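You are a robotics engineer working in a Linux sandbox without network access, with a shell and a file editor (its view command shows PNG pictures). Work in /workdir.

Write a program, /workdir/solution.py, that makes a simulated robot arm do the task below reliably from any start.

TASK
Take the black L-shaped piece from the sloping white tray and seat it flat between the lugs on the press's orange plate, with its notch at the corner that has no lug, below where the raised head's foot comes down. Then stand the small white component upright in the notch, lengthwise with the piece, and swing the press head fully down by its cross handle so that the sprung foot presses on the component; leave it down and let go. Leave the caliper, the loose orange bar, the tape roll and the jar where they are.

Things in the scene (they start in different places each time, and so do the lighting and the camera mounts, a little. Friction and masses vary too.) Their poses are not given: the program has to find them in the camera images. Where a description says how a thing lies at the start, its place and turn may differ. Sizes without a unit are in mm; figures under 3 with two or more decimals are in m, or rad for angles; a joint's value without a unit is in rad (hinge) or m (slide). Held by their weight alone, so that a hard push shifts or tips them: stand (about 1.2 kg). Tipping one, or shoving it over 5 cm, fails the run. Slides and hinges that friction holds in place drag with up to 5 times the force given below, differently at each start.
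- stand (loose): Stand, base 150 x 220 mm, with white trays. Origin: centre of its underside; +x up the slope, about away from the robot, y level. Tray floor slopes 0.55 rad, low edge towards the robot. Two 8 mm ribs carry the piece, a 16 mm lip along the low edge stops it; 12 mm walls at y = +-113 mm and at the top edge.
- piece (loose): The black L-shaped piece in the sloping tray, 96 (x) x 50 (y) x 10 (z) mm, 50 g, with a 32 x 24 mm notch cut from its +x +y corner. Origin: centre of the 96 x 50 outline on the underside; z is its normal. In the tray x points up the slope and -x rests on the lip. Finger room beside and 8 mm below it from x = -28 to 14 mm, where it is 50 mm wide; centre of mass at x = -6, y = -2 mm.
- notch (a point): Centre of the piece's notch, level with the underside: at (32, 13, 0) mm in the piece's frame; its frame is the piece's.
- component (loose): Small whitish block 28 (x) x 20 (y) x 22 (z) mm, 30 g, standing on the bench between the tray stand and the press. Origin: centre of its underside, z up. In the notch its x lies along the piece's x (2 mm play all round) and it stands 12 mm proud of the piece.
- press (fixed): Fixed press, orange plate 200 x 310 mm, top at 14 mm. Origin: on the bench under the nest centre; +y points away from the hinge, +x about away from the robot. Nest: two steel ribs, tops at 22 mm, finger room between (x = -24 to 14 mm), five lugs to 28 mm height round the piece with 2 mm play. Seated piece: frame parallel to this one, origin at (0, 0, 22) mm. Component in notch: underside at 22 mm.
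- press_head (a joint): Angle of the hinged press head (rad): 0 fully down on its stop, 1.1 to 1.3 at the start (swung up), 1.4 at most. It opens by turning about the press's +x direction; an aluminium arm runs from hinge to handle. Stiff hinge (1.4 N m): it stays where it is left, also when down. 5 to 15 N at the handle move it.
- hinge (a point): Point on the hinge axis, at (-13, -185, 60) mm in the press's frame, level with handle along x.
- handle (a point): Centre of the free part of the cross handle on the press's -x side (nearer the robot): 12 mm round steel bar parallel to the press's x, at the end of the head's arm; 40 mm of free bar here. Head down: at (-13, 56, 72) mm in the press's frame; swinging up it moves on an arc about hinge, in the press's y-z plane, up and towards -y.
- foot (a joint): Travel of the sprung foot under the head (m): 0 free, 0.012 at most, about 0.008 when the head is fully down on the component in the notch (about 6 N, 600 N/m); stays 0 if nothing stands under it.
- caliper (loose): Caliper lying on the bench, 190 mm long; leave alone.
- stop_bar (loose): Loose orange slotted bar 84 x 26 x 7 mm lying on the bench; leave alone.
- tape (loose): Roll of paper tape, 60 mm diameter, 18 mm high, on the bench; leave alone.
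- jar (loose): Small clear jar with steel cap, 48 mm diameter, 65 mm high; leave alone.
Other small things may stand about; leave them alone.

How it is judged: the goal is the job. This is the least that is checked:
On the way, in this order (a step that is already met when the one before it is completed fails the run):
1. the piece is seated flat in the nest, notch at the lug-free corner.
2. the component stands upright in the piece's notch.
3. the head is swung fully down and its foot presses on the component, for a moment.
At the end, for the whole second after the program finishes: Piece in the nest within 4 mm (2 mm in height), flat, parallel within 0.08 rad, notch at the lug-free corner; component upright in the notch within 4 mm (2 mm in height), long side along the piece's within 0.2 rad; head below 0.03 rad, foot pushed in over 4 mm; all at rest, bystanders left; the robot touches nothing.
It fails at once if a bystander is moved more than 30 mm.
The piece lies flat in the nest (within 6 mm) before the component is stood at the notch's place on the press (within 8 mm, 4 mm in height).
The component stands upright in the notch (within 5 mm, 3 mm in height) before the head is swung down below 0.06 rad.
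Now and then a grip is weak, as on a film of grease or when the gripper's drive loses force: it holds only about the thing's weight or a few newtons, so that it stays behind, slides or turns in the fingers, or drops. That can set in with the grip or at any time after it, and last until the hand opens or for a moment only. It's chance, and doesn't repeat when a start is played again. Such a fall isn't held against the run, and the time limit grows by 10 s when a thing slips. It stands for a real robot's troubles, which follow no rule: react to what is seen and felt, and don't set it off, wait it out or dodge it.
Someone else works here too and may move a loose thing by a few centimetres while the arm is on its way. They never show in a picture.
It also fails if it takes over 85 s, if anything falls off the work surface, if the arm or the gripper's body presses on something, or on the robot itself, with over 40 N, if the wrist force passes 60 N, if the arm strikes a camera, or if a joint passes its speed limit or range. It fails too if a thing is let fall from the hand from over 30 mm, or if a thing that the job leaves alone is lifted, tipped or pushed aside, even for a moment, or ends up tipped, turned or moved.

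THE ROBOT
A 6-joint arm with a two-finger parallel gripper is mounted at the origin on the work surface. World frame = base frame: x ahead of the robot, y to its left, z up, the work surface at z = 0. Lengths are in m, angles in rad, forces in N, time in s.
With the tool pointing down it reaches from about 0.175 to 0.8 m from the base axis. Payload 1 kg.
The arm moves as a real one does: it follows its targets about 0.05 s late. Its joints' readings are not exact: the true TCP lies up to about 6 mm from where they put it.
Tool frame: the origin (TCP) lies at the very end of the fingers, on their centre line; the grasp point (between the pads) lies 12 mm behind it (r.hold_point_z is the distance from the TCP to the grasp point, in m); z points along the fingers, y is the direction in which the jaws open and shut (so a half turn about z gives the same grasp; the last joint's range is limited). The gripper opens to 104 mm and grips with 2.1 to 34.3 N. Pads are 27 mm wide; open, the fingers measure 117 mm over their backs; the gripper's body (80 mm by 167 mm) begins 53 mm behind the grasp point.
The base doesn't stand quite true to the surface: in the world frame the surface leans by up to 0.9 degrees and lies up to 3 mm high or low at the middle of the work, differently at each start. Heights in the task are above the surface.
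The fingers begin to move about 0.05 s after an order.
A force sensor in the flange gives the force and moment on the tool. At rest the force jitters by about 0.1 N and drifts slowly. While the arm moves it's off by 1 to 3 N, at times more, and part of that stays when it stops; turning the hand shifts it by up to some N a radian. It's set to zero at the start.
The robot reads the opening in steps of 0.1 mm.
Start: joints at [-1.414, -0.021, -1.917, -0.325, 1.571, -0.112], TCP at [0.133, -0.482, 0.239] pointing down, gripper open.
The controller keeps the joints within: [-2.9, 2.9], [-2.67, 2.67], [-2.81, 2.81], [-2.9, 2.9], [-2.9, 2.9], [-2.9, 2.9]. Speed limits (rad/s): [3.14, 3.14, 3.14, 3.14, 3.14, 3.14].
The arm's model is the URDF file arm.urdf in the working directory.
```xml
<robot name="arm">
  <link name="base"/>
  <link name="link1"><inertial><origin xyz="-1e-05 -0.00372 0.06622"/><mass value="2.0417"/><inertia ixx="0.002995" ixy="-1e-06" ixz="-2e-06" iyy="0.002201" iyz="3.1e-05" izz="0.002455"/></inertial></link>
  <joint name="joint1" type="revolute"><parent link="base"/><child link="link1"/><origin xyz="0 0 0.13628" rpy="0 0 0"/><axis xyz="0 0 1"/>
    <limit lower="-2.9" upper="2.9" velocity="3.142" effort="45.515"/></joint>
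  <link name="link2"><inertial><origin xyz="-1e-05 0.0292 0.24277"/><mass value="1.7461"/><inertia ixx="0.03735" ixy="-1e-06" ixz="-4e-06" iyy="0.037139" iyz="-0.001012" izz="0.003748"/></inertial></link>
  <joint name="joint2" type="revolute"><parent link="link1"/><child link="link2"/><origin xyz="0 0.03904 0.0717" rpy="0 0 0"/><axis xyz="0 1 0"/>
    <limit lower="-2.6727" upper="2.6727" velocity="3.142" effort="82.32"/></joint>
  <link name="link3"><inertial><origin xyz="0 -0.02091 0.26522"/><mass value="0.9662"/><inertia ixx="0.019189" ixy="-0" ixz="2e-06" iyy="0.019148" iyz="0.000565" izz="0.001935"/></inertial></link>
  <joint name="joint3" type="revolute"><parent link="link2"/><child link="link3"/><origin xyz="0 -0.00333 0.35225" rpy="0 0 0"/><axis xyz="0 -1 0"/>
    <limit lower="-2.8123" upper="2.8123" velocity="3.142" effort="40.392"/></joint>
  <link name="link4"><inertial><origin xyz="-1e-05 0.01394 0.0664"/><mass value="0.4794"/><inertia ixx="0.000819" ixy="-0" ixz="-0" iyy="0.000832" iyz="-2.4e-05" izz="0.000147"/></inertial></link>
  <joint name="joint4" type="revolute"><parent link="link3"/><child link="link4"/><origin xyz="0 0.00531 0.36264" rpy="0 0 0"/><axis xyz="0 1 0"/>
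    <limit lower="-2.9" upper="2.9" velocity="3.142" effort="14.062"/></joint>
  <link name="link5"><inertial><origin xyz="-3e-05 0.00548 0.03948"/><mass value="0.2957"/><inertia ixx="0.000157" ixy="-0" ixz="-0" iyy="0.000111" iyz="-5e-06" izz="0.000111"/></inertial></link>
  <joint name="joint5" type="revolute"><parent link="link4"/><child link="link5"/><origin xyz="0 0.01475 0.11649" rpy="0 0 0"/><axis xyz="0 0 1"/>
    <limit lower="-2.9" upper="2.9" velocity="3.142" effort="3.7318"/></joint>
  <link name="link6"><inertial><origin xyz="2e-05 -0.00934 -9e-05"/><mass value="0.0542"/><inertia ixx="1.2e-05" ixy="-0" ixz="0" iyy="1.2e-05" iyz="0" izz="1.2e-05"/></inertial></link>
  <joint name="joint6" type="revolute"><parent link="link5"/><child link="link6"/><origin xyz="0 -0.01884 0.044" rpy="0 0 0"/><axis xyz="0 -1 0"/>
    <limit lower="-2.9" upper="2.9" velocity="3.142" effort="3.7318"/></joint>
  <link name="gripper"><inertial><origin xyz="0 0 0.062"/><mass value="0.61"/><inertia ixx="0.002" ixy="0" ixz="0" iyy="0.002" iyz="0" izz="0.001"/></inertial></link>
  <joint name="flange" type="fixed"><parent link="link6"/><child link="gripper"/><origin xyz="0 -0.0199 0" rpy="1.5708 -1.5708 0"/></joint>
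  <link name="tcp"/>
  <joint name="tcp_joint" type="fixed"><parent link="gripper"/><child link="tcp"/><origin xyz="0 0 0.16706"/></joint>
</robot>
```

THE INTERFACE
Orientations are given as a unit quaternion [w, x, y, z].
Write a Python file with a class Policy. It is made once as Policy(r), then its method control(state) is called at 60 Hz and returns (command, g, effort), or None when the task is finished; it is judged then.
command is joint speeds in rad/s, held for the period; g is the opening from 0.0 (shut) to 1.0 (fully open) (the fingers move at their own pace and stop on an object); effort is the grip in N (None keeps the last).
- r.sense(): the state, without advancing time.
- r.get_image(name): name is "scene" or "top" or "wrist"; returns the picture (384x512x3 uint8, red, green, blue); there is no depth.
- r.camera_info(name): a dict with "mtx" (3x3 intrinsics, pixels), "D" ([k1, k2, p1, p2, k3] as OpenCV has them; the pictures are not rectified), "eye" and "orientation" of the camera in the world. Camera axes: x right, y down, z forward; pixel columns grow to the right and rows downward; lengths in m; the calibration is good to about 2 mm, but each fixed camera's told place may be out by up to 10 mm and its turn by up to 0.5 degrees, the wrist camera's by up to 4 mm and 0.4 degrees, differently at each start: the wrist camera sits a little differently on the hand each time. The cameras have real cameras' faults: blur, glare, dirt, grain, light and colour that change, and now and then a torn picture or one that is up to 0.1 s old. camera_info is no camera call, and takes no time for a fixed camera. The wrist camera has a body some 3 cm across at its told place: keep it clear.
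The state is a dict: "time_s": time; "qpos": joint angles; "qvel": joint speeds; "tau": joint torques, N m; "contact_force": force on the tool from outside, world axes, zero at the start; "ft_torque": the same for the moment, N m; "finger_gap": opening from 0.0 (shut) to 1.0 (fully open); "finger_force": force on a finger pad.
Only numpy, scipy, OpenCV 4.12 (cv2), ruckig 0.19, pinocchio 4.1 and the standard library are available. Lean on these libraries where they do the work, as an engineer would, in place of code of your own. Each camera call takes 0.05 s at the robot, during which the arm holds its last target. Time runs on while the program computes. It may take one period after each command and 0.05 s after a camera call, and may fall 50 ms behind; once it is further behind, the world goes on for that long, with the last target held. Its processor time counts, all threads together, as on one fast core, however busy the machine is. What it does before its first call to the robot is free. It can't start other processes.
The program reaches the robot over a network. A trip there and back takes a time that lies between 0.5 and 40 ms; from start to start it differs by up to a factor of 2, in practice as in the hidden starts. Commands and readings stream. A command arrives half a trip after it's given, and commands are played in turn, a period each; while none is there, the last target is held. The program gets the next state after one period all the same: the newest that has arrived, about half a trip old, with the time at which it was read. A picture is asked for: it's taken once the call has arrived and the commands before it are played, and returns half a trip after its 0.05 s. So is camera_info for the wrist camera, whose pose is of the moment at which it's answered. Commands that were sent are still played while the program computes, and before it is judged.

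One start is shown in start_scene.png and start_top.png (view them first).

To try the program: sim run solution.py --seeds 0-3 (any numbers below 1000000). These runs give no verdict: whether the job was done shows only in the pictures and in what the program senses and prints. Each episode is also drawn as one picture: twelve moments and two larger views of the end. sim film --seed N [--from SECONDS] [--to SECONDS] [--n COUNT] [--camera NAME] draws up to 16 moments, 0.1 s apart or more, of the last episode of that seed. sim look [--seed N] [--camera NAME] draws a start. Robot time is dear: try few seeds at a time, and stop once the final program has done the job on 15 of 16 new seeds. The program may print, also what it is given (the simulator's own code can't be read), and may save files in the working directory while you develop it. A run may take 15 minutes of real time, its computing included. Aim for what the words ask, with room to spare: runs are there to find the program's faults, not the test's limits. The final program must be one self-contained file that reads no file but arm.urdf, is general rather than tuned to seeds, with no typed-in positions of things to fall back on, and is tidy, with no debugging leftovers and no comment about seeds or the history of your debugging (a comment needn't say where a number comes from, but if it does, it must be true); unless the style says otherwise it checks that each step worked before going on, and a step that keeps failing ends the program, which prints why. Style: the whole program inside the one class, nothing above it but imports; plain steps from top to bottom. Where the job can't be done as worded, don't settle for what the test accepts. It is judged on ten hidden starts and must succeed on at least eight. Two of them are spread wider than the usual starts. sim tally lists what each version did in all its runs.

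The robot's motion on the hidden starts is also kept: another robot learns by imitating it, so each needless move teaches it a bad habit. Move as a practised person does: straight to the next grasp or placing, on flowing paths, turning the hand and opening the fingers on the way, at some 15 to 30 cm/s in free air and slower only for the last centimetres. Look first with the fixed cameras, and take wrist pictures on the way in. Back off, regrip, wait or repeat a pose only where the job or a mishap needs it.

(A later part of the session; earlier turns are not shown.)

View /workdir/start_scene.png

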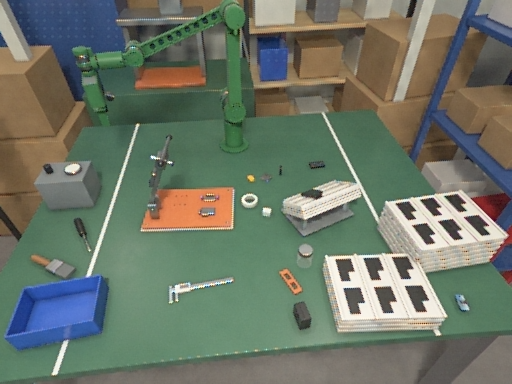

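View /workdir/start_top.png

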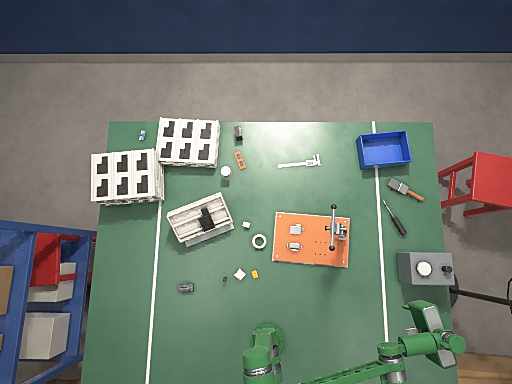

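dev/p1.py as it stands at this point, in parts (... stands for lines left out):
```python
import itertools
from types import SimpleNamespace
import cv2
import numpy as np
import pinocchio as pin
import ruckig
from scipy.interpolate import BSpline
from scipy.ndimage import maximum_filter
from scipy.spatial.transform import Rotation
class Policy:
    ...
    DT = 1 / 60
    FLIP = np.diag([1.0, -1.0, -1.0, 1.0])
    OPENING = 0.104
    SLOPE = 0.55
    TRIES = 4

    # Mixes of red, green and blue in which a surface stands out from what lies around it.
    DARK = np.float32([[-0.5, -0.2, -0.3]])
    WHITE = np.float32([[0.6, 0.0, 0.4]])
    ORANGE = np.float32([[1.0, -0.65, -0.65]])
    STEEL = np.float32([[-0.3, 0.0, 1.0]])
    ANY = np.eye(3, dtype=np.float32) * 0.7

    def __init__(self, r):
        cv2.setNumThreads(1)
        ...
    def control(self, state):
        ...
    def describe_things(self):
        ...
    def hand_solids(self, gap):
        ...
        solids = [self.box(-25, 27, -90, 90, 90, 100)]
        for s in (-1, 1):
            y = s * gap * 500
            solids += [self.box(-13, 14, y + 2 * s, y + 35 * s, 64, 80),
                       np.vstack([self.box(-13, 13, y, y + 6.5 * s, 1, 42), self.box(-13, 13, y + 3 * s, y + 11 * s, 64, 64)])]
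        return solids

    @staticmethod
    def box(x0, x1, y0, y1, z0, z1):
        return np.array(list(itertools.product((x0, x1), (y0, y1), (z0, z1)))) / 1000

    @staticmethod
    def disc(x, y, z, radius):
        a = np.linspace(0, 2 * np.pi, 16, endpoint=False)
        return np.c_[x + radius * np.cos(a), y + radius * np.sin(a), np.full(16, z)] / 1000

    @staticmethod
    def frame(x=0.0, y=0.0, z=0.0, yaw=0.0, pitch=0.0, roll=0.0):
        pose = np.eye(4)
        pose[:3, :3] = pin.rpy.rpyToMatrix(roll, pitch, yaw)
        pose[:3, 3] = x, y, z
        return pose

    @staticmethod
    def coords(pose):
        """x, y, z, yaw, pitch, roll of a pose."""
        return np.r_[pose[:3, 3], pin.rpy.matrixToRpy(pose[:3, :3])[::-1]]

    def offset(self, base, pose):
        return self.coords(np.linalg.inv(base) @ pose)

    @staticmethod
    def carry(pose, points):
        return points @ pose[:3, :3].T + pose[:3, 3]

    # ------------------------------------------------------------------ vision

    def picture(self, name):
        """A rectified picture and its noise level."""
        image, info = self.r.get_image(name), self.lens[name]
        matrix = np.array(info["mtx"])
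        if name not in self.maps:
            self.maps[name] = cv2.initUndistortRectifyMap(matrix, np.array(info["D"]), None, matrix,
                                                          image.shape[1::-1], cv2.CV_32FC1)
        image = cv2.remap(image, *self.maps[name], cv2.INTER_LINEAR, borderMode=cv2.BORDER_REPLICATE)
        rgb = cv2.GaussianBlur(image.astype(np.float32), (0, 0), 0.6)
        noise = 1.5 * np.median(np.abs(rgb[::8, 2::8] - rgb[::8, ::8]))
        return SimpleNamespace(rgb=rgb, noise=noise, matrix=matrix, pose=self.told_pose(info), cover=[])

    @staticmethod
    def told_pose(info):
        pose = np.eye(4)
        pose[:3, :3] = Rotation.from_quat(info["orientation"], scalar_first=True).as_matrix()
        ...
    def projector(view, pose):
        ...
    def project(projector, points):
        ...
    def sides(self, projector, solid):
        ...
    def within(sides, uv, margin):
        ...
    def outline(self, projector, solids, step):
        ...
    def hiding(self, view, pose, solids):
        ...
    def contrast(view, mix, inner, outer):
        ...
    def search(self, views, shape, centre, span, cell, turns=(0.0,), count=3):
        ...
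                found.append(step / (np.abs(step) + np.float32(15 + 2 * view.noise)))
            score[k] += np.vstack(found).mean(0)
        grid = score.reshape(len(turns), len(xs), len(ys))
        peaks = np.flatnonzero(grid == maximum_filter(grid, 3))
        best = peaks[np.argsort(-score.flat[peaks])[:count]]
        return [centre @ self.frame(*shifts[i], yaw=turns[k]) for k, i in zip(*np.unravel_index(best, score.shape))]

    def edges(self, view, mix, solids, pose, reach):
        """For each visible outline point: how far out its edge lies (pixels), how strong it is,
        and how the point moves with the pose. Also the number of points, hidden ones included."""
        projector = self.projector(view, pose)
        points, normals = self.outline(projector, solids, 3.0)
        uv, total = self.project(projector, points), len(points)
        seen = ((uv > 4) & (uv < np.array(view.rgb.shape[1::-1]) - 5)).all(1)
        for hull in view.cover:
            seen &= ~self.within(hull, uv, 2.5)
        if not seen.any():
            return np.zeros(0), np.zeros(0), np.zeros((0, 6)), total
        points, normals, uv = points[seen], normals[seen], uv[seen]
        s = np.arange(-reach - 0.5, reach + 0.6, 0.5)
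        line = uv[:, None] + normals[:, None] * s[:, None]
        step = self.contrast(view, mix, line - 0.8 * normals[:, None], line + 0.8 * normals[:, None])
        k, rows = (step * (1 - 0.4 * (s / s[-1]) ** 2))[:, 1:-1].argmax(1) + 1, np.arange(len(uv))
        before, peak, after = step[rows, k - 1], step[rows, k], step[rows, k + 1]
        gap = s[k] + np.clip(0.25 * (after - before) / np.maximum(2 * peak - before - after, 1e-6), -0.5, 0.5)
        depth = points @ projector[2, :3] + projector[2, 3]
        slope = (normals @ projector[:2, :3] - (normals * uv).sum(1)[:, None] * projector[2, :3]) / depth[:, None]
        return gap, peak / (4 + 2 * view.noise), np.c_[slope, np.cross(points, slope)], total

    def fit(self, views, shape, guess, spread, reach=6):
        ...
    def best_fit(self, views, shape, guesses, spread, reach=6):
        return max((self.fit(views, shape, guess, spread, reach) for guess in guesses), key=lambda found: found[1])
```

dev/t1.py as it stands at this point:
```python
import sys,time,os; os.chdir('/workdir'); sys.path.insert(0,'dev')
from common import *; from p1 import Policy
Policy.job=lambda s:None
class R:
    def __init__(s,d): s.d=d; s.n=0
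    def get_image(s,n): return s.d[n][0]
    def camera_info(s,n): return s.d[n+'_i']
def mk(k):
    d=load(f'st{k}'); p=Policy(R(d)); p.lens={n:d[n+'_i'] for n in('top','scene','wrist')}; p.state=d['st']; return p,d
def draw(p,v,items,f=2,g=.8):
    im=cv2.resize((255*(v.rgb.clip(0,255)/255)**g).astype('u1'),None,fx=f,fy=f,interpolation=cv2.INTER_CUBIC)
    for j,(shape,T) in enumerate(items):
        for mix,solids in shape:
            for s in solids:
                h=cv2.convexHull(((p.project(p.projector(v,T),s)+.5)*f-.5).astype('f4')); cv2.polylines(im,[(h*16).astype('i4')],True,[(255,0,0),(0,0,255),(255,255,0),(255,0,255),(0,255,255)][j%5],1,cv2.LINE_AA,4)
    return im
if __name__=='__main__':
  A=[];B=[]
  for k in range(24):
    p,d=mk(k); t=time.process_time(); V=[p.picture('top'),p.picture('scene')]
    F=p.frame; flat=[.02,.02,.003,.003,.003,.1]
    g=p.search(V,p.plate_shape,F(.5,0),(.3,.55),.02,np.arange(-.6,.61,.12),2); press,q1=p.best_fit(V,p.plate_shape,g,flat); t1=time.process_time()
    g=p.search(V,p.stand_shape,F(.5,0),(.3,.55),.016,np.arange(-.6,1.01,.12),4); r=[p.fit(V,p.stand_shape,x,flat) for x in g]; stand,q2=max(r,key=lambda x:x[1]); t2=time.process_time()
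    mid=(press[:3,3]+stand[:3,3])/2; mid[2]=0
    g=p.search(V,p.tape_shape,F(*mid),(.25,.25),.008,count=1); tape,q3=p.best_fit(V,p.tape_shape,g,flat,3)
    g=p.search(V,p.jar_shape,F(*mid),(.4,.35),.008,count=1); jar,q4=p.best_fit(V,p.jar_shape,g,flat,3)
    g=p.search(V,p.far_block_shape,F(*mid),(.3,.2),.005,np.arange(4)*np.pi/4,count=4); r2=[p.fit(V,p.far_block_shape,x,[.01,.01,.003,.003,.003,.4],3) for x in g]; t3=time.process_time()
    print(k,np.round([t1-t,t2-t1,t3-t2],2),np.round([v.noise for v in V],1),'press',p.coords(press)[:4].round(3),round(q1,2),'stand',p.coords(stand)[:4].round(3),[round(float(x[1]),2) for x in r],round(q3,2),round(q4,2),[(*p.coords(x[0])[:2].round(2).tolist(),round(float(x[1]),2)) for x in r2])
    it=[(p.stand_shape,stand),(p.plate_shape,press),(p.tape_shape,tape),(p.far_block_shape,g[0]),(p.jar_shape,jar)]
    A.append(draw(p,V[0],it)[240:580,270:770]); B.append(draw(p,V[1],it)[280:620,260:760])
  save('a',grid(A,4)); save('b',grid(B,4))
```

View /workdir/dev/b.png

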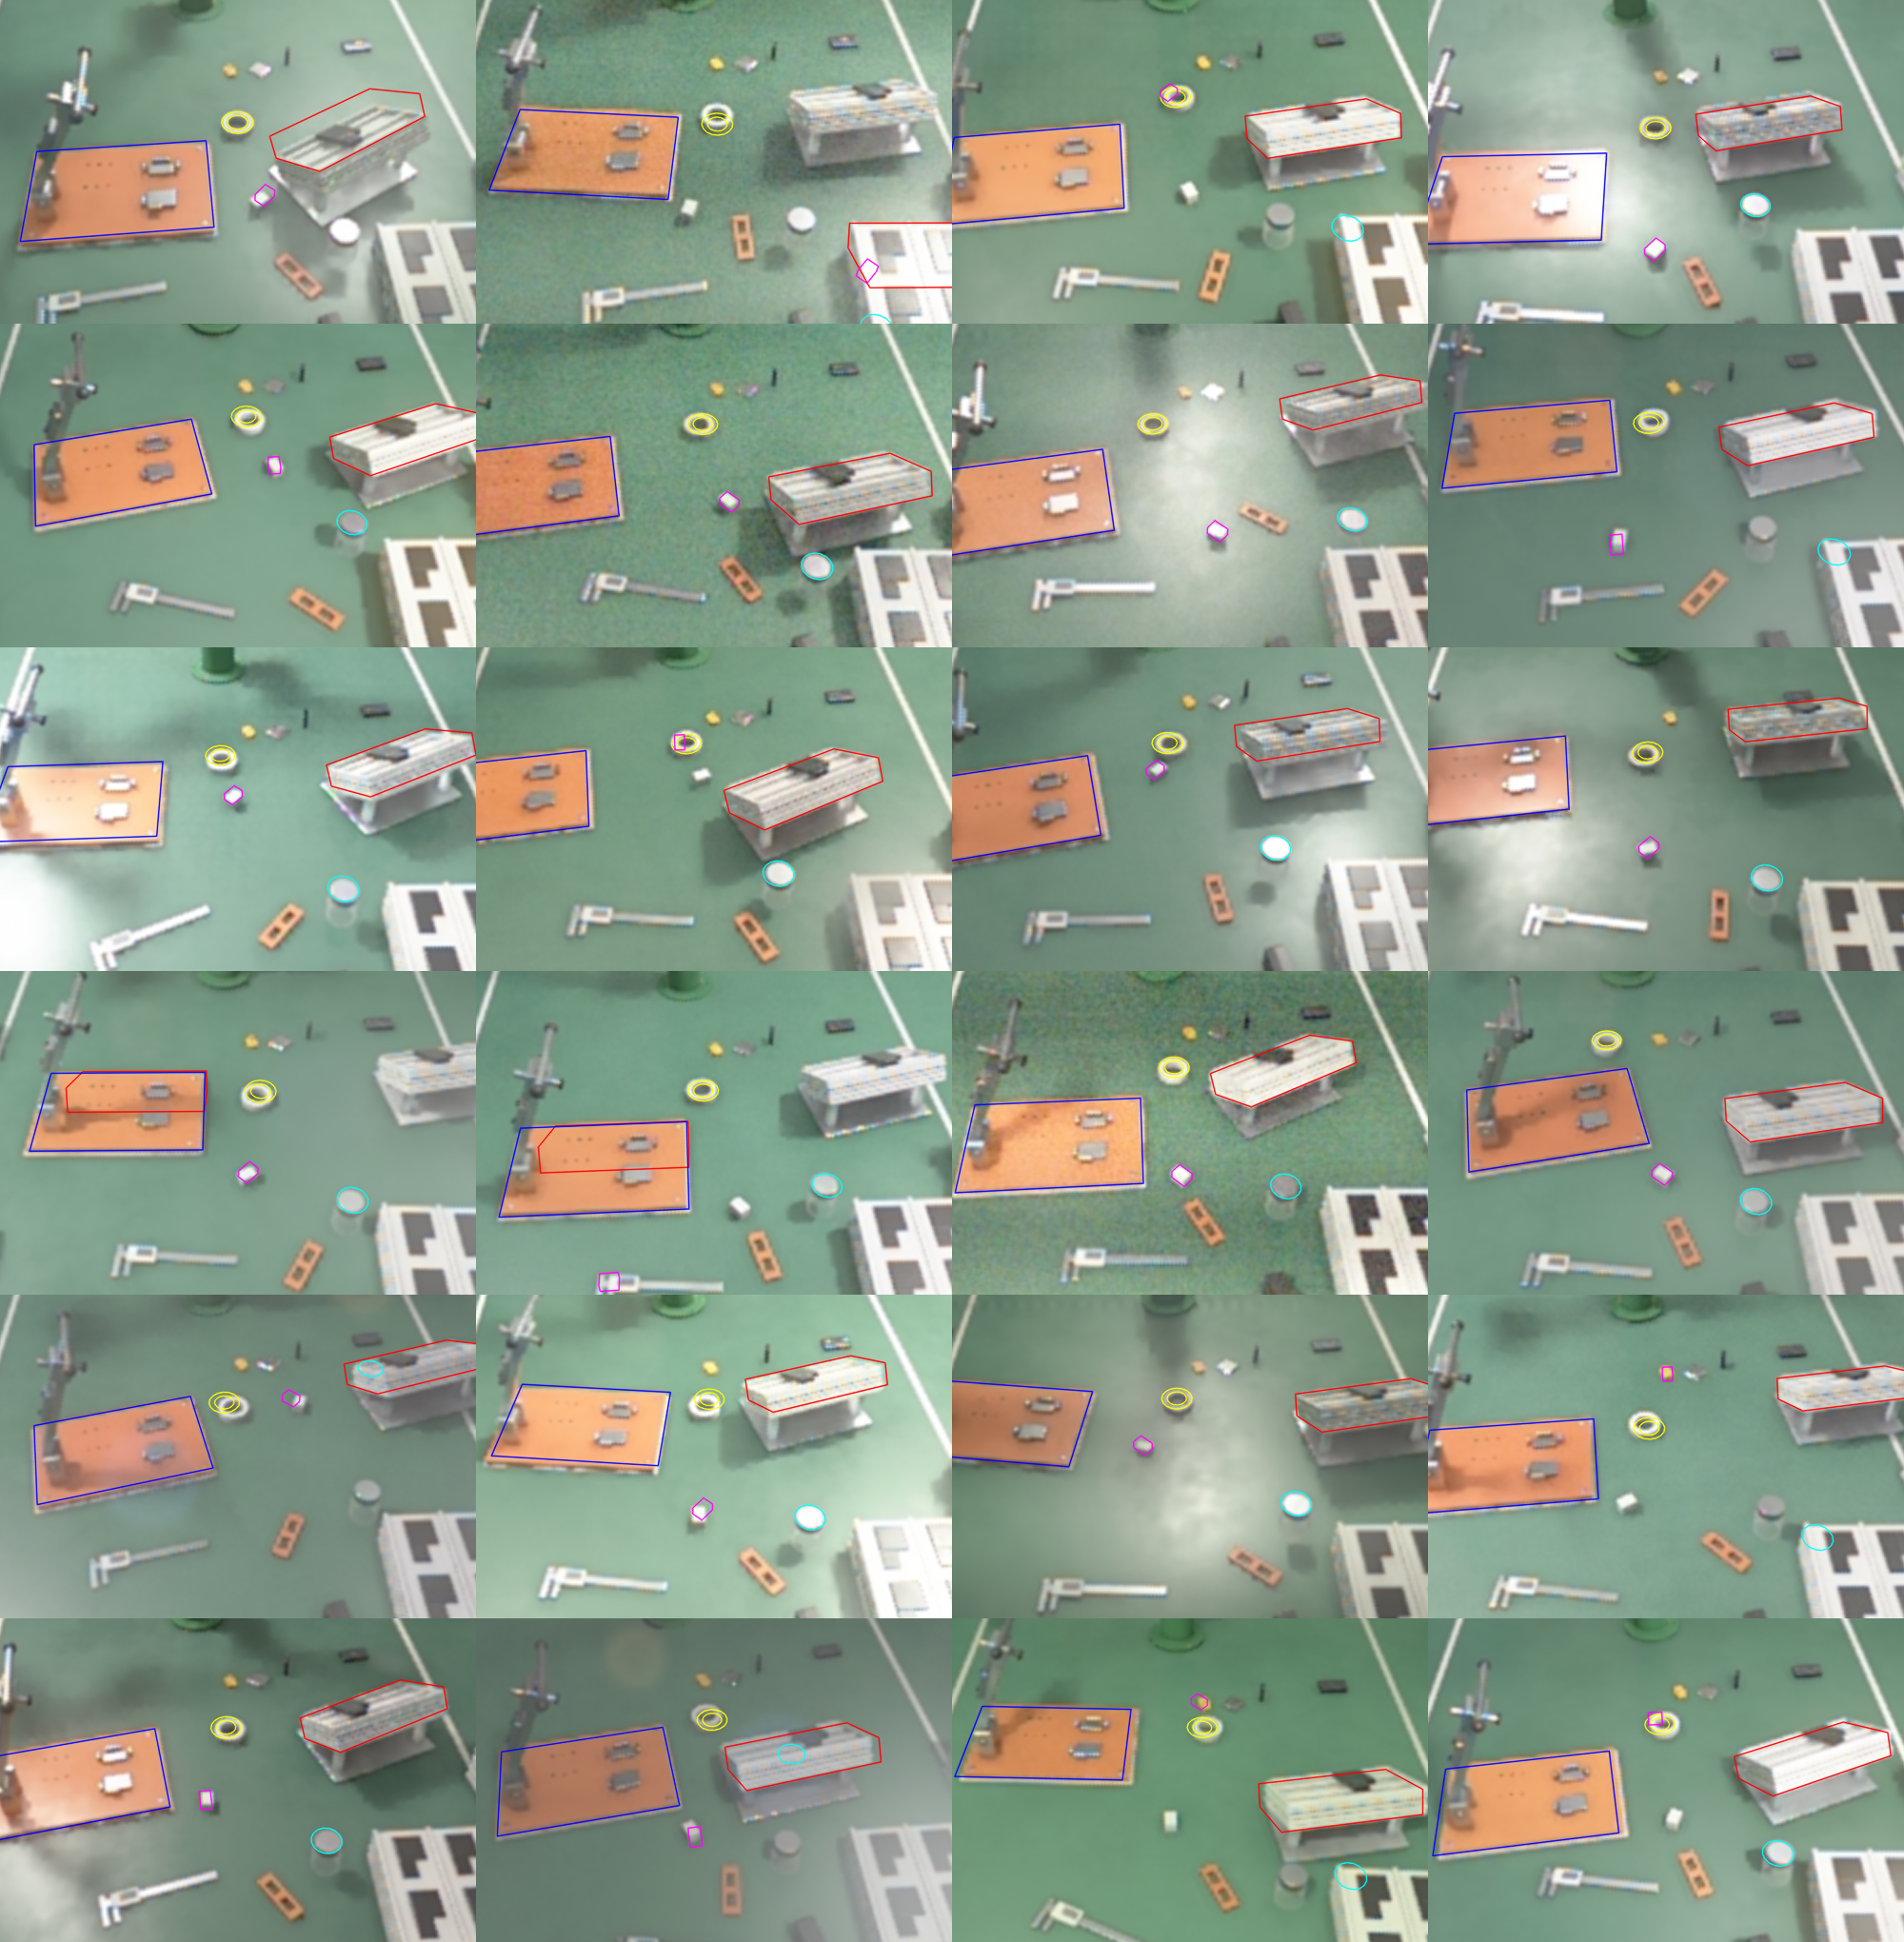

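```bash
cd /workdir; python - <<'E'
s=open('dev/p1.py').read()
s=s.replace("WHITE = np.float32([[0.6, 0.0, 0.4]])","WHITE = np.float32([[0.15, 0.0, 0.85]])")
a=s.index("    @staticmethod\n    def contrast"); b=s.index("    def edges(")
s=s[:a]+'''    @staticmethod
    def contrast(view, mix, inner, outer, blend=cv2.INTER_LINEAR):
        """How much more the inner pixels stand out than the outer ones."""
        if id(mix) not in view.layers:
            view.layers[id(mix)] = cv2.transform(view.rgb, mix)
        inner, outer = (cv2.remap(view.layers[id(mix)], np.float32(uv), None, blend, borderMode=cv2.BORDER_REPLICATE)
                        for uv in (inner, outer))
        step = inner - outer
        return step if len(mix) == 1 else np.sqrt(cv2.transform(step * step, np.ones((1, 3))))

    def search(self, views, shape, centre, span, cell, turns=(0.0,), count=3):
        """The likeliest poses on a grid in centre's x-y plane, each with its score, the best first."""
        xs, ys = (cell * np.arange(-round(s / cell), round(s / cell) + 1) for s in span)
        shifts = np.stack(np.meshgrid(xs, ys, indexing="ij"), -1).reshape(-1, 2)
        score = np.zeros((len(turns), len(shifts)))
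        for view, (k, turn) in itertools.product(views, enumerate(turns)):
            flat, turned = self.projector(view, centre), self.projector(view, centre @ self.frame(yaw=turn))
            width = max(1.3, 0.9 * cell * view.matrix[0, 0] / flat[2, 3])
            moved = np.float32(flat[:, :2] @ shifts.T)
            found = []
            for mix, solids in shape:
                points, normals = self.outline(turned, solids, max(width, self.size(turned, solids) / 10))
                h = np.float32(turned[:, :3] @ points.T + turned[:, 3:])[..., None] + moved[:, None]
                uv, across = h[:2] / h[2], np.float32(width * normals.T[..., None])
                step = self.contrast(view, mix, cv2.merge(list(uv - across)), cv2.merge(list(uv + across)), cv2.INTER_NEAREST)
                found.append(step / (np.abs(step) + np.float32(15 + 2 * view.noise)))
            found = np.vstack(found)
            score[k] += (found.mean(0) - 0.5 * found.std(0)) / len(views)
        grid = score.reshape(len(turns), len(xs), len(ys))
        peaks = np.flatnonzero(grid == maximum_filter(grid, (5, 3, 3)))
        best = np.unravel_index(peaks[np.argsort(-score.flat[peaks])[:count]], score.shape)
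        return [(centre @ self.frame(*shifts[i], yaw=turns[k]), score[k, i]) for k, i in zip(*best)]

    def size(self, projector, solids):
        return np.ptp(self.project(projector, np.vstack(solids)), axis=0).max()

'''+s[b:]
s=s.replace("cover=[])","cover=[], layers={})").replace("for guess in guesses)","for guess, _ in guesses)")
open('dev/p1.py','w').write(s)
s=open('dev/t1.py').read()
a=s.index("    F=p.frame"); b=s.index("    it=[")
s=s[:a]+'''    F=p.frame; flat=[.02,.02,.001,.001,.001,.1]
    g=p.search(V,p.plate_shape,F(.5,0),(.3,.5),.025,np.arange(-.6,.61,.15),1); rr=[p.fit([v],p.plate_shape,g[0][0],flat,8) for v in V]
    c=np.average([p.coords(x[0]) for x in rr],0,[x[1] for x in rr]); press=F(c[0],c[1],0,c[3])
    for v,x in zip(V,rr): v.pose=F(*(press-x[0])[:3,3])@v.pose
    t1=time.process_time()
    g=p.search(V,p.stand_shape,F(.5,0),(.25,.55),.02,np.arange(-.6,1.01,.15),3); r=[p.fit(V,p.stand_shape,x,flat) for x,_ in g]
    pc=[p.search(V[:1],p.piece_shape,x@p.tray_in_stand,(.008,.088),.004,count=1)[0] for x,_ in r]
    j=np.argmax([a[1]+b[1]+c[1] for a,b,c in zip(g,r,pc)]); stand=r[j][0]
    t2=time.process_time()
    mid=(press[:3,3]+stand[:3,3])/2; mid[2]=0
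    gt=p.search(V,p.tape_shape,F(*mid),(.25,.2),.008,count=2); tape=gt[0][0]
    gj=p.search(V,p.jar_shape,F(*mid),(.4,.35),.008,count=2); jar=gj[0][0]
    gc=p.search(V,p.far_block_shape,F(*mid),(.3,.2),.006,[0,1.57],count=4); t3=time.process_time()
    print(k,np.round([t1-t,t2-t1,t3-t2],2),np.round([x[1] for x in rr],2),(p.offset(rr[0][0],rr[1][0])*1000)[[0,1,3]].round(),'stand',j,[tuple(np.round([a[1],b[1],c[1]],2).tolist()) for a,b,c in zip(g,r,pc)],np.round([x[1] for x in gt+gj],2),[(*p.coords(x[0])[:2].round(2).tolist(),round(float(x[1]),2)) for x in gc])
    g=[gc[0][0]]
'''+s[b:].replace("(p.jar_shape,jar)]","(p.jar_shape,jar),(p.piece_shape,pc[j][0])]")
open('dev/t1.py','w').write(s)
E
OMP_NUM_THREADS=1 python dev/t1.py
```

View /workdir/dev/a.png

```text
0 [0.11 0.12 0.09] [0.96 0.79] [ 22. -17.   4.] stand 0 [(0.14, 0.4, 0.22), (0.11, 0.31, 0.22), (0.09, 0.18, 0.0)] [0.47 0.02 0.68 0.4 ] [(0.26, 0.13, 0.48), (0.62, 0.08, 0.38), (0.6, -0.08, 0.37), (0.42, 0.08, 0.33)]
1 [0.1  0.12 0.09] [0.94 0.82] [-17.  -4.  19.] stand 0 [(0.35, 0.59, 0.62), (0.23, 0.24, 0.04), (0.18, 0.24, 0.14)] [0.54 0.03 0.66 0.31] [(0.64, -0.01, 0.66), (0.41, 0.03, 0.46), (0.26, 0.13, 0.45), (0.42, 0.07, 0.38)]
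2 [0.11 0.14 0.07] [0.96 0.87] [ 0.  7. 12.] stand 0 [(0.47, 0.59, 0.74), (0.22, 0.14, 0.02), (0.18, 0.17, 0.0)] [0.82 0.06 0.54 0.35] [(0.63, 0.01, 0.53), (0.38, -0.02, 0.39), (0.61, 0.01, 0.39), (0.46, -0.12, 0.37)]
3 [0.09 0.13 0.07] [0.88 0.43] [1. 8. 7.] stand 0 [(0.53, 0.75, 0.82), (0.17, 0.12, 0.03), (0.17, 0.1, 0.02)] [0.22 0.05 0.76 0.39] [(0.25, 0.11, 0.43), (0.61, 0.19, 0.29), (0.53, 0.21, 0.26), (0.52, 0.14, 0.25)]
4 [0.09 0.13 0.07] [1.   0.86] [14.  6.  3.] stand 0 [(0.42, 0.7, 0.64), (0.14, 0.22, 0.01), (0.11, 0.34, 0.44)] [0.73 0.04 0.4  0.35] [(0.51, 0.09, 0.64), (0.38, 0.03, 0.4), (0.77, 0.25, 0.35), (0.41, 0.06, 0.29)]
5 [0.09 0.12 0.07] [0.95 0.9 ] [  8. -11.  21.] stand 0 [(0.39, 0.56, 0.8), (0.12, 0.25, 0.12), (0.12, 0.1, 0.13)] [0.43 0.03 0.49 0.38] [(0.72, -0.17, 0.45), (0.37, -0.01, 0.34), (0.58, 0.05, 0.27), (0.37, 0.03, 0.27)]
6 [0.09 0.13 0.06] [1.   0.78] [9. 2. 6.] stand 0 [(0.36, 0.48, 0.3), (0.18, 0.04, 0.02), (0.14, 0.01, 0.01)] [0.36 0.01 0.55 0.34] [(0.26, 0.11, 0.45), (0.37, 0.25, 0.32), (0.74, 0.27, 0.23), (0.64, 0.08, 0.23)]
7 [0.11 0.14 0.09] [0.96 0.84] [-3.  7.  6.] stand 0 [(0.44, 0.73, 0.79), (0.25, 0.18, -0.0), (0.2, 0.22, 0.2)] [0.66 0.08 0.59 0.4 ] [(0.65, -0.07, 0.74), (0.36, 0.03, 0.37), (0.26, 0.12, 0.36), (0.7, 0.15, 0.31)]
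8 [0.19 0.19 0.09] [0.95 0.53] [21.  5. -7.] stand 0 [(0.44, 0.54, 0.33), (0.17, 0.22, 0.05), (0.14, 0.26, 0.36)] [0.81 0.01 0.57 0.33] [(0.47, 0.01, 0.45), (0.36, 0.01, 0.42), (0.36, -0.03, 0.41), (0.38, -0.13, 0.3)]
9 [0.16 0.15 0.09] [0.78 0.88] [-8.  1.  7.] stand 0 [(0.3, 0.56, 0.7), (0.14, 0.14, 0.06), (0.13, 0.2, 0.11)] [0.55 0.03 0.63 0.33] [(0.34, 0.02, 0.45), (0.73, -0.17, 0.4), (0.34, -0.02, 0.38), (0.73, -0.16, 0.31)]
10 [0.18 0.17 0.09] [0.97 0.81] [11.  4. 10.] stand 0 [(0.38, 0.57, 0.85), (0.17, 0.32, 0.08), (0.15, 0.17, 0.07)] [0.51 0.04 0.57 0.31] [(0.39, 0.04, 0.33), (0.47, -0.01, 0.32), (0.53, 0.18, 0.31), (0.27, 0.13, 0.3)]
11 [0.2  0.18 0.1 ] [0.66 0.81] [ 7. -9. 13.] stand 0 [(0.43, 0.62, 0.82), (0.22, 0.31, -0.02), (0.17, 0.19, -0.02)] [0.62 0.04 0.74 0.32] [(0.61, -0.01, 0.45), (0.38, 0.02, 0.32), (0.42, 0.18, 0.28), (0.37, -0.03, 0.22)]
12 [0.24 0.19 0.08] [0.95 0.91] [13. -6. -7.] stand 0 [(0.32, 0.61, 0.84), (0.18, 0.23, 0.1), (0.18, 0.26, 0.29)] [0.61 0.13 0.51 0.44] [(0.63, 0.03, 0.44), (0.49, 0.33, 0.43), (0.44, 0.04, 0.41), (0.57, -0.05, 0.28)]
13 [0.18 0.16 0.08] [0.96 0.82] [-6. -4.  1.] stand 1 [(0.22, 0.23, 0.44), (0.21, 0.3, 0.4), (0.13, 0.12, 0.15)] [0.69 0.07 0.69 0.34] [(0.69, 0.07, 0.44), (0.4, 0.04, 0.39), (0.77, 0.27, 0.38), (0.39, 0.0, 0.38)]
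14 [0.15 0.18 0.09] [0.97 0.77] [ 7. -3.  2.] stand 0 [(0.55, 0.83, 0.79), (0.16, 0.18, 0.07), (0.14, 0.18, 0.01)] [0.7  0.06 0.43 0.38] [(0.65, 0.02, 0.49), (0.38, -0.0, 0.45), (0.38, 0.04, 0.3), (0.47, 0.17, 0.29)]
15 [0.23 0.17 0.1 ] [0.99 0.83] [11.  1.  8.] stand 0 [(0.41, 0.72, 0.79), (0.2, 0.24, 0.24), (0.2, 0.33, 0.08)] [0.56 0.05 0.52 0.36] [(0.27, -0.03, 0.42), (0.63, 0.03, 0.4), (0.5, -0.09, 0.33), (0.28, -0.08, 0.28)]
16 [0.15 0.17 0.09] [0.96 0.82] [20. 19.  1.] stand 0 [(0.5, 0.68, 0.78), (0.24, 0.32, 0.14), (0.17, 0.18, 0.05)] [0.57 0.01 0.53 0.32] [(0.4, 0.16, 0.53), (0.38, 0.04, 0.26), (0.36, 0.29, 0.26), (0.39, 0.34, 0.26)]
17 [0.13 0.19 0.08] [0.98 0.9 ] [25. -8. 18.] stand 0 [(0.36, 0.53, 0.84), (0.17, 0.24, 0.03), (0.14, 0.22, 0.17)] [0.74 0.05 0.54 0.3 ] [(0.38, 0.06, 0.43), (0.65, 0.0, 0.36), (0.38, 0.02, 0.35), (0.35, 0.21, 0.3)]
18 [0.17 0.14 0.08] [0.8  0.89] [11.  5.  1.] stand 0 [(0.43, 0.58, 0.62), (0.2, 0.11, -0.0), (0.16, 0.03, 0.01)] [0.41 0.01 0.66 0.28] [(0.28, 0.12, 0.35), (0.64, 0.2, 0.33), (0.38, -0.01, 0.18), (0.51, -0.05, 0.17)]
19 [0.15 0.15 0.07] [0.96 0.88] [-11.  -7.   7.] stand 0 [(0.51, 0.74, 0.84), (0.23, 0.55, 0.84), (0.19, 0.25, 0.13)] [0.53 0.05 0.48 0.36] [(0.62, -0.03, 0.44), (0.43, 0.03, 0.36), (0.43, -0.02, 0.25), (0.76, 0.27, 0.24)]
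20 [0.17 0.13 0.07] [0.86 0.69] [  8.   5. -14.] stand 0 [(0.44, 0.6, 0.83), (0.25, 0.18, 0.07), (0.22, 0.28, 0.02)] [0.73 0.05 0.75 0.43] [(0.59, -0.02, 0.62), (0.42, 0.05, 0.43), (0.57, -0.1, 0.27), (0.42, 0.24, 0.26)]
21 [0.14 0.14 0.08] [1.   0.86] [-10.  -9.   5.] stand 0 [(0.37, 0.73, 0.77), (0.13, 0.41, 0.24), (0.11, 0.25, 0.17)] [0.52 0.05 0.45 0.31] [(0.66, -0.01, 0.59), (0.38, 0.08, 0.35), (0.47, -0.11, 0.3), (0.54, -0.1, 0.25)]
22 [0.18 0.14 0.08] [0.95 0.91] [ 0. 11. -3.] stand 0 [(0.37, 0.8, 0.82), (0.19, 0.21, 0.1), (0.17, 0.4, 0.16)] [0.61 0.04 0.4  0.35] [(0.59, -0.02, 0.75), (0.35, 0.03, 0.41), (0.48, -0.1, 0.35), (0.6, 0.2, 0.28)]
23 [0.16 0.13 0.08] [0.96 0.78] [ 1.  8. -0.] stand 0 [(0.39, 0.74, 0.81), (0.21, 0.31, 0.22), (0.2, 0.2, 0.02)] [0.8  0.03 0.84 0.4 ] [(0.61, 0.02, 0.67), (0.73, 0.2, 0.4), (0.62, -0.07, 0.4), (0.69, 0.2, 0.37)]
```

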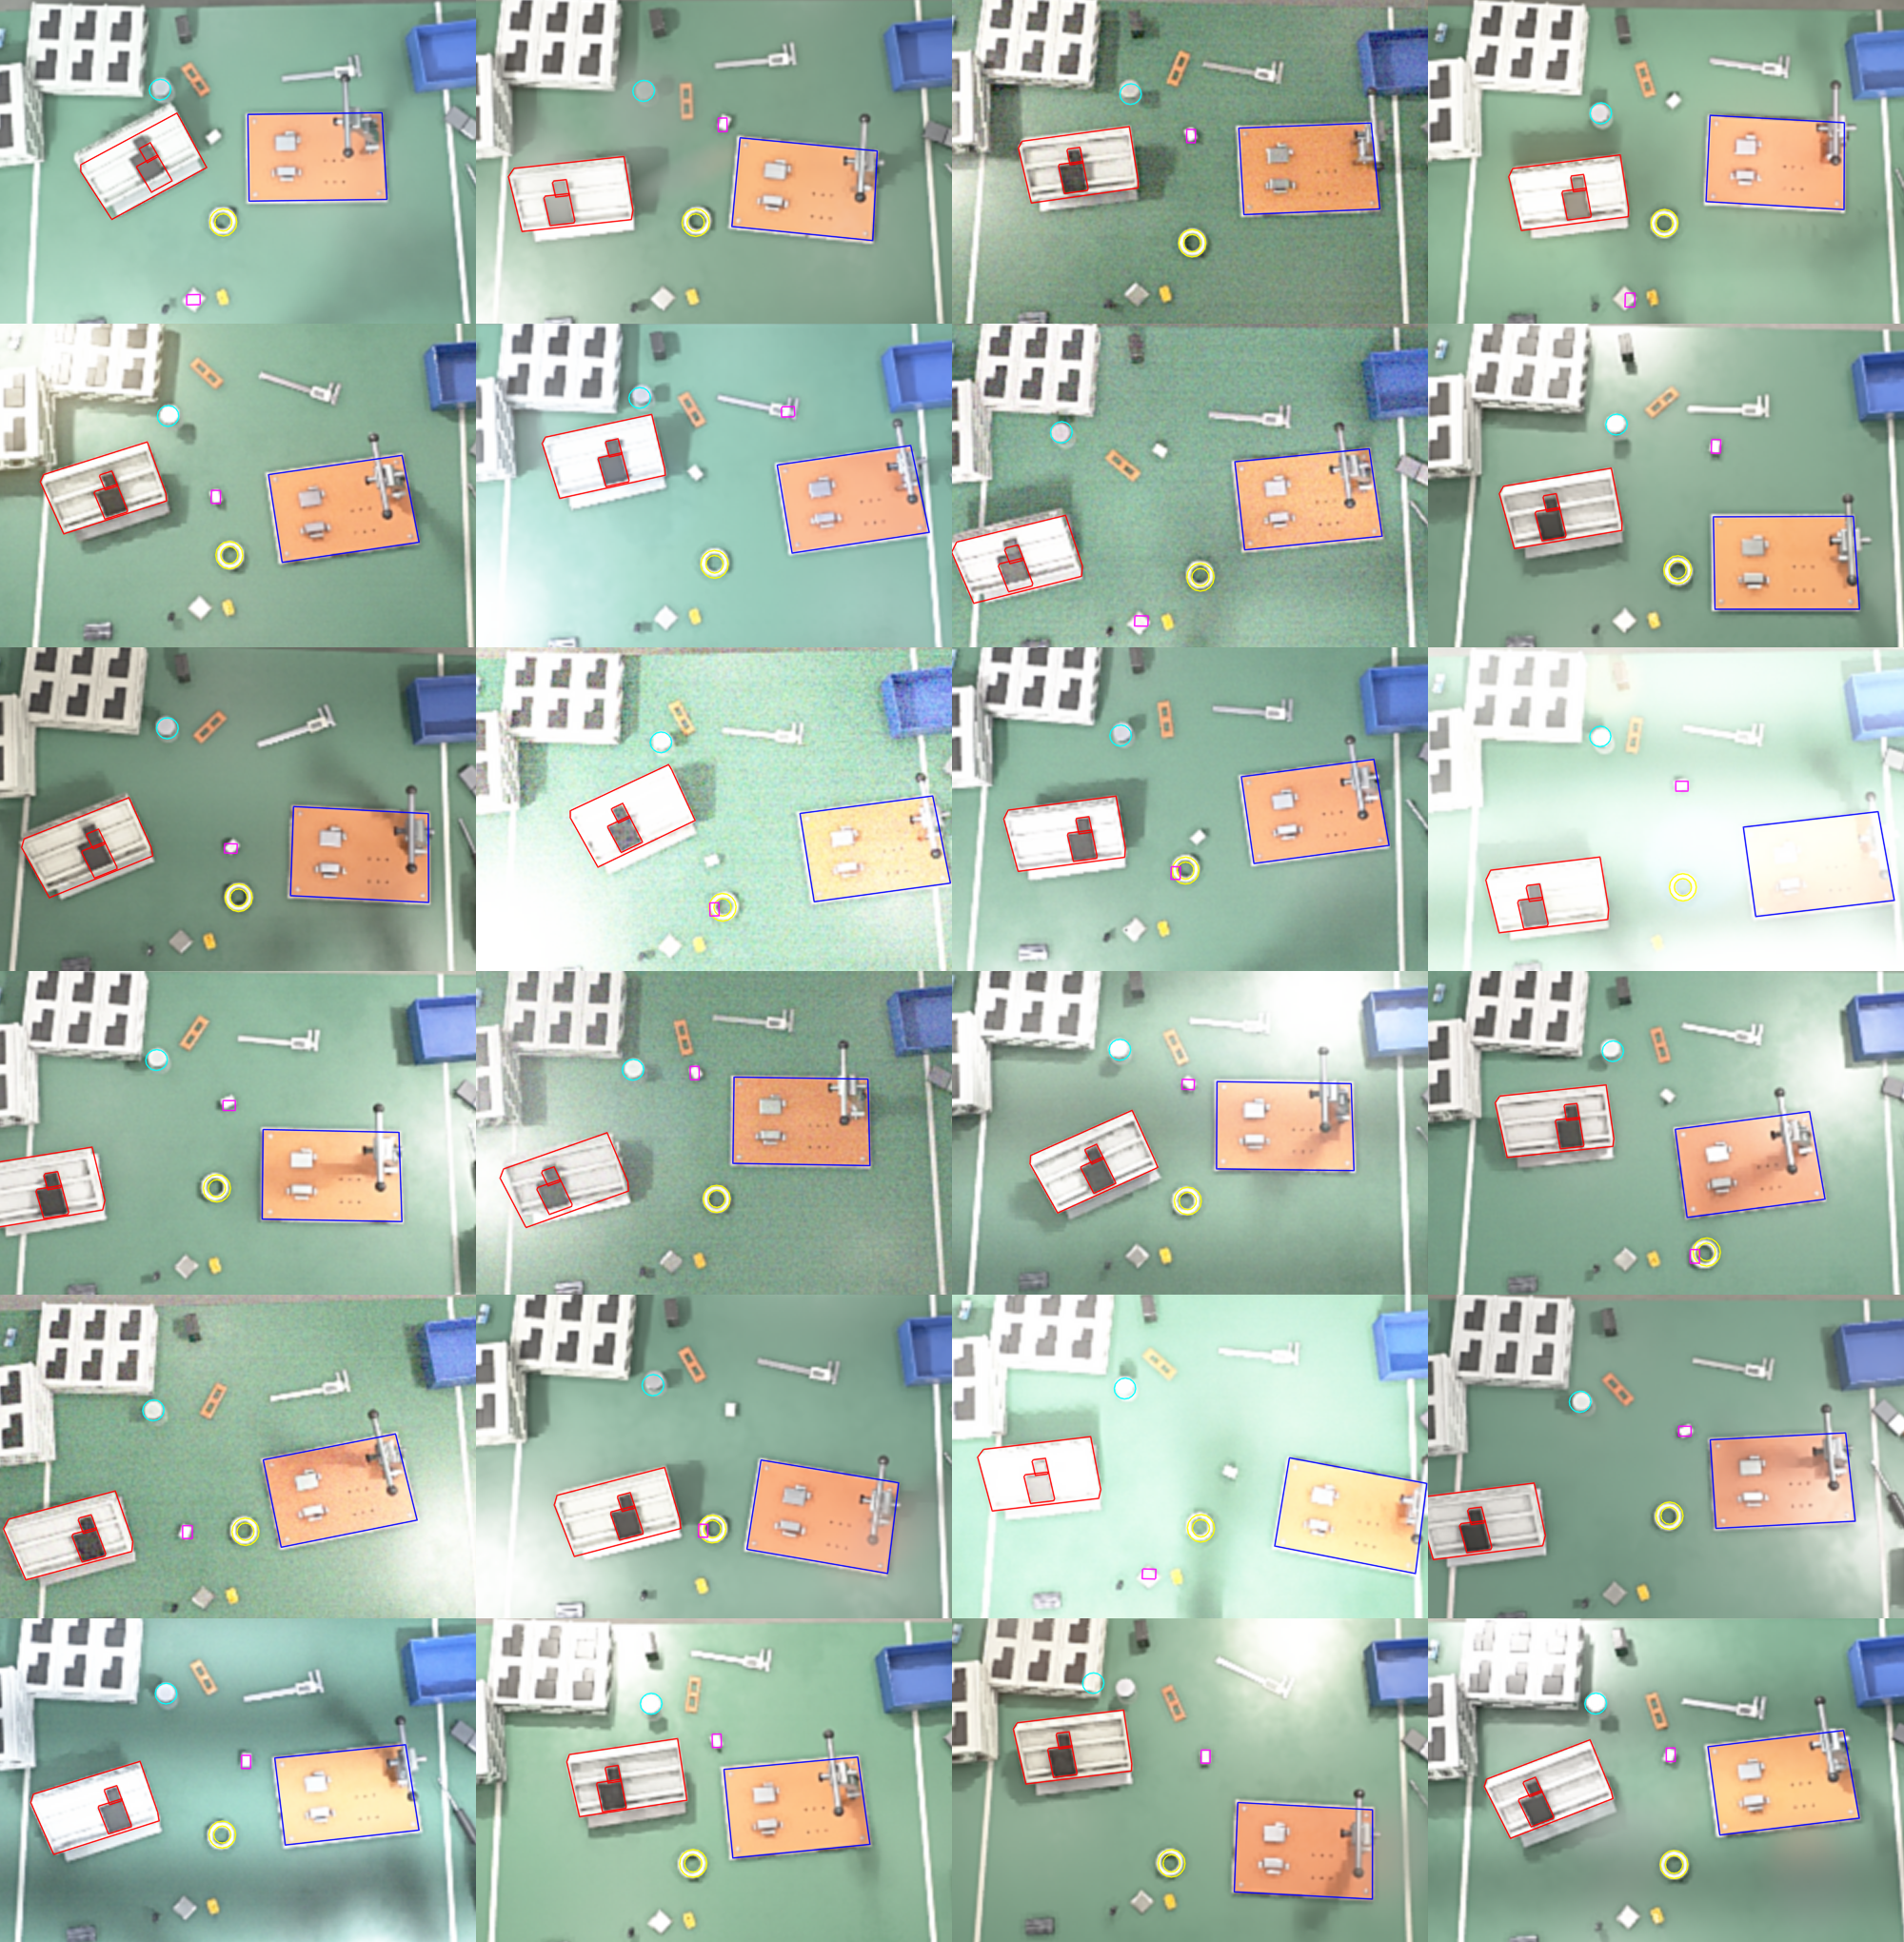

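```bash
cd /workdir; cat > dev/t2.py <<'E'
from t1 import *
truth=[(.62,.08),(.64,-.01),(.63,.01),(.70,.02),(.51,.09),(.58,.05),(.64,.08),(.65,-.07),(.47,.01),(.46,.02),(.47,-.01),(.61,-.01),(.63,.03),(.69,.07),(.65,.02),(.63,.03),(.40,.16),(.65,0),(.51,-.05),(.62,-.03),(.59,-.02),(.66,-.01),(.59,-.02),(.61,.02)]
S=[]
for k in range(24):
    p,d=mk(k); V=[p.picture('top'),p.picture('scene')]; F=p.frame; flat=[.02,.02,.001,.001,.001,.1]
    g=p.search(V,p.plate_shape,F(.5,0),(.3,.5),.025,np.arange(-.6,.61,.15),1); rr=[p.fit([v],p.plate_shape,g[0][0],flat,8) for v in V]
    c=np.average([p.coords(x[0]) for x in rr],0,[x[1] for x in rr]); press=F(c[0],c[1],0,c[3])
    for v,x in zip(V,rr): v.pose=F(*(press-x[0])[:3,3])@v.pose
    S.append((p,V,press))
from scipy.ndimage import maximum_filter
import itertools
mixes={'W':np.float32([[.15,0,.85]]),'P':np.float32([[.3,-.7,1]]),'Q':np.float32([[.4,-.4,.8]])}
for (mn,mix),rad,tol,rank in itertools.product(mixes.items(),(.024,.03),(3,5),(0,2)):
    out=[]
    for (p,V,press),tr in zip(S,truth):
        xs=np.arange(.2,.85,.004); ys=np.arange(-.2,.3,.004); P=np.stack(np.meshgrid(xs,ys,[.018],indexing='ij'),-1)[:,:,0]
        sc=[]
        for v in V:
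            o=cv2.remap(cv2.transform(v.rgb,mix),np.float32(p.project(p.projector(v,np.eye(4)),P)),None,1)
            o=cv2.GaussianBlur(o,(0,0),1.); r=rad/.004
            ring=np.sort([np.roll(o,(round(r*np.cos(a)),round(r*np.sin(a))),(0,1)) for a in np.arange(16)*np.pi/8],0)[-1-rank]
            s=o-ring; s=maximum_filter(s,tol); sc.append(s/(abs(s)+30))
        s=sum(sc); near=np.hypot(P[...,0]-tr[0],P[...,1]-tr[1])<.03; far=np.hypot(P[...,0]-tr[0],P[...,1]-tr[1])>.04
        out.append(s[near].max()-s[far].max())
    out=np.array(out); print(mn,rad,tol,rank,(out<0).sum(),np.sort(out)[:5].round(2),np.argsort(out)[:5],np.median(out).round(2))
E
OMP_NUM_THREADS=1 python dev/t2.py
```

```text
W 0.024 3 0 0 [0.07 0.19 0.23 0.25 0.27] [ 6 20  0 14  1] 0.4
W 0.024 3 2 1 [-0.01  0.07  0.09  0.09  0.11] [ 6 11 21 18  3] 0.22
W 0.024 5 0 0 [0.07 0.18 0.19 0.24 0.25] [ 6  0 20  1  3] 0.38
W 0.024 5 2 1 [-0.01  0.05  0.05  0.08  0.09] [ 6 11  3 21 18] 0.22
W 0.03 3 0 2 [-0.02 -0.    0.06  0.11  0.14] [ 6  3  0 10 18] 0.33
W 0.03 3 2 2 [-0.1  -0.01  0.05  0.08  0.08] [ 6  3  0 21 11] 0.14
W 0.03 5 0 2 [-0.05 -0.02  0.06  0.07  0.11] [ 6  3  0 18 10] 0.3
W 0.03 5 2 2 [-0.1  -0.01  0.05  0.05  0.06] [ 6  3  0 11 18] 0.14
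P 0.024 3 0 0 [0.2  0.21 0.26 0.26 0.28] [6 0 5 1 9] 0.45
P 0.024 3 2 0 [0.04 0.05 0.05 0.08 0.1 ] [ 6 11 18  3 20] 0.24
P 0.024 5 0 0 [0.15 0.17 0.24 0.24 0.26] [6 0 1 5 9] 0.42
P 0.024 5 2 0 [0.04 0.05 0.05 0.06 0.09] [ 6 11 18  3 21] 0.21
P 0.03 3 0 1 [-0.    0.01  0.04  0.07  0.1 ] [6 0 3 5 1] 0.33
P 0.03 3 2 1 [-0.06  0.    0.01  0.01  0.05] [ 6  0  3 18 11] 0.14
P 0.03 5 0 1 [-0.01  0.01  0.03  0.03  0.08] [ 6  0  3 18  5] 0.3
P 0.03 5 2 4 [-0.06 -0.01 -0.   -0.    0.04] [ 6 18  0  3 11] 0.14
Q 0.024 3 0 0 [0.18 0.22 0.26 0.28 0.29] [ 6  0  1 10 20] 0.44
Q 0.024 3 2 0 [0.05 0.06 0.06 0.09 0.11] [18 11  6  3 21] 0.24
Q 0.024 5 0 0 [0.18 0.18 0.25 0.28 0.28] [ 6  0  1 10  3] 0.43
Q 0.024 5 2 0 [0.04 0.05 0.06 0.06 0.08] [11 18  3  6 21] 0.22
Q 0.03 3 0 1 [-0.02  0.01  0.03  0.12  0.12] [ 6  3  0 10  1] 0.36
Q 0.03 3 2 2 [-0.04 -0.01  0.02  0.04  0.07] [ 6  3  0 18 11] 0.14
Q 0.03 5 0 2 [-0.03 -0.01  0.03  0.04  0.11] [ 6  3  0 18 10] 0.31
Q 0.03 5 2 2 [-0.04 -0.02  0.02  0.02  0.04] [ 6  3 18  0 11] 0.14
```

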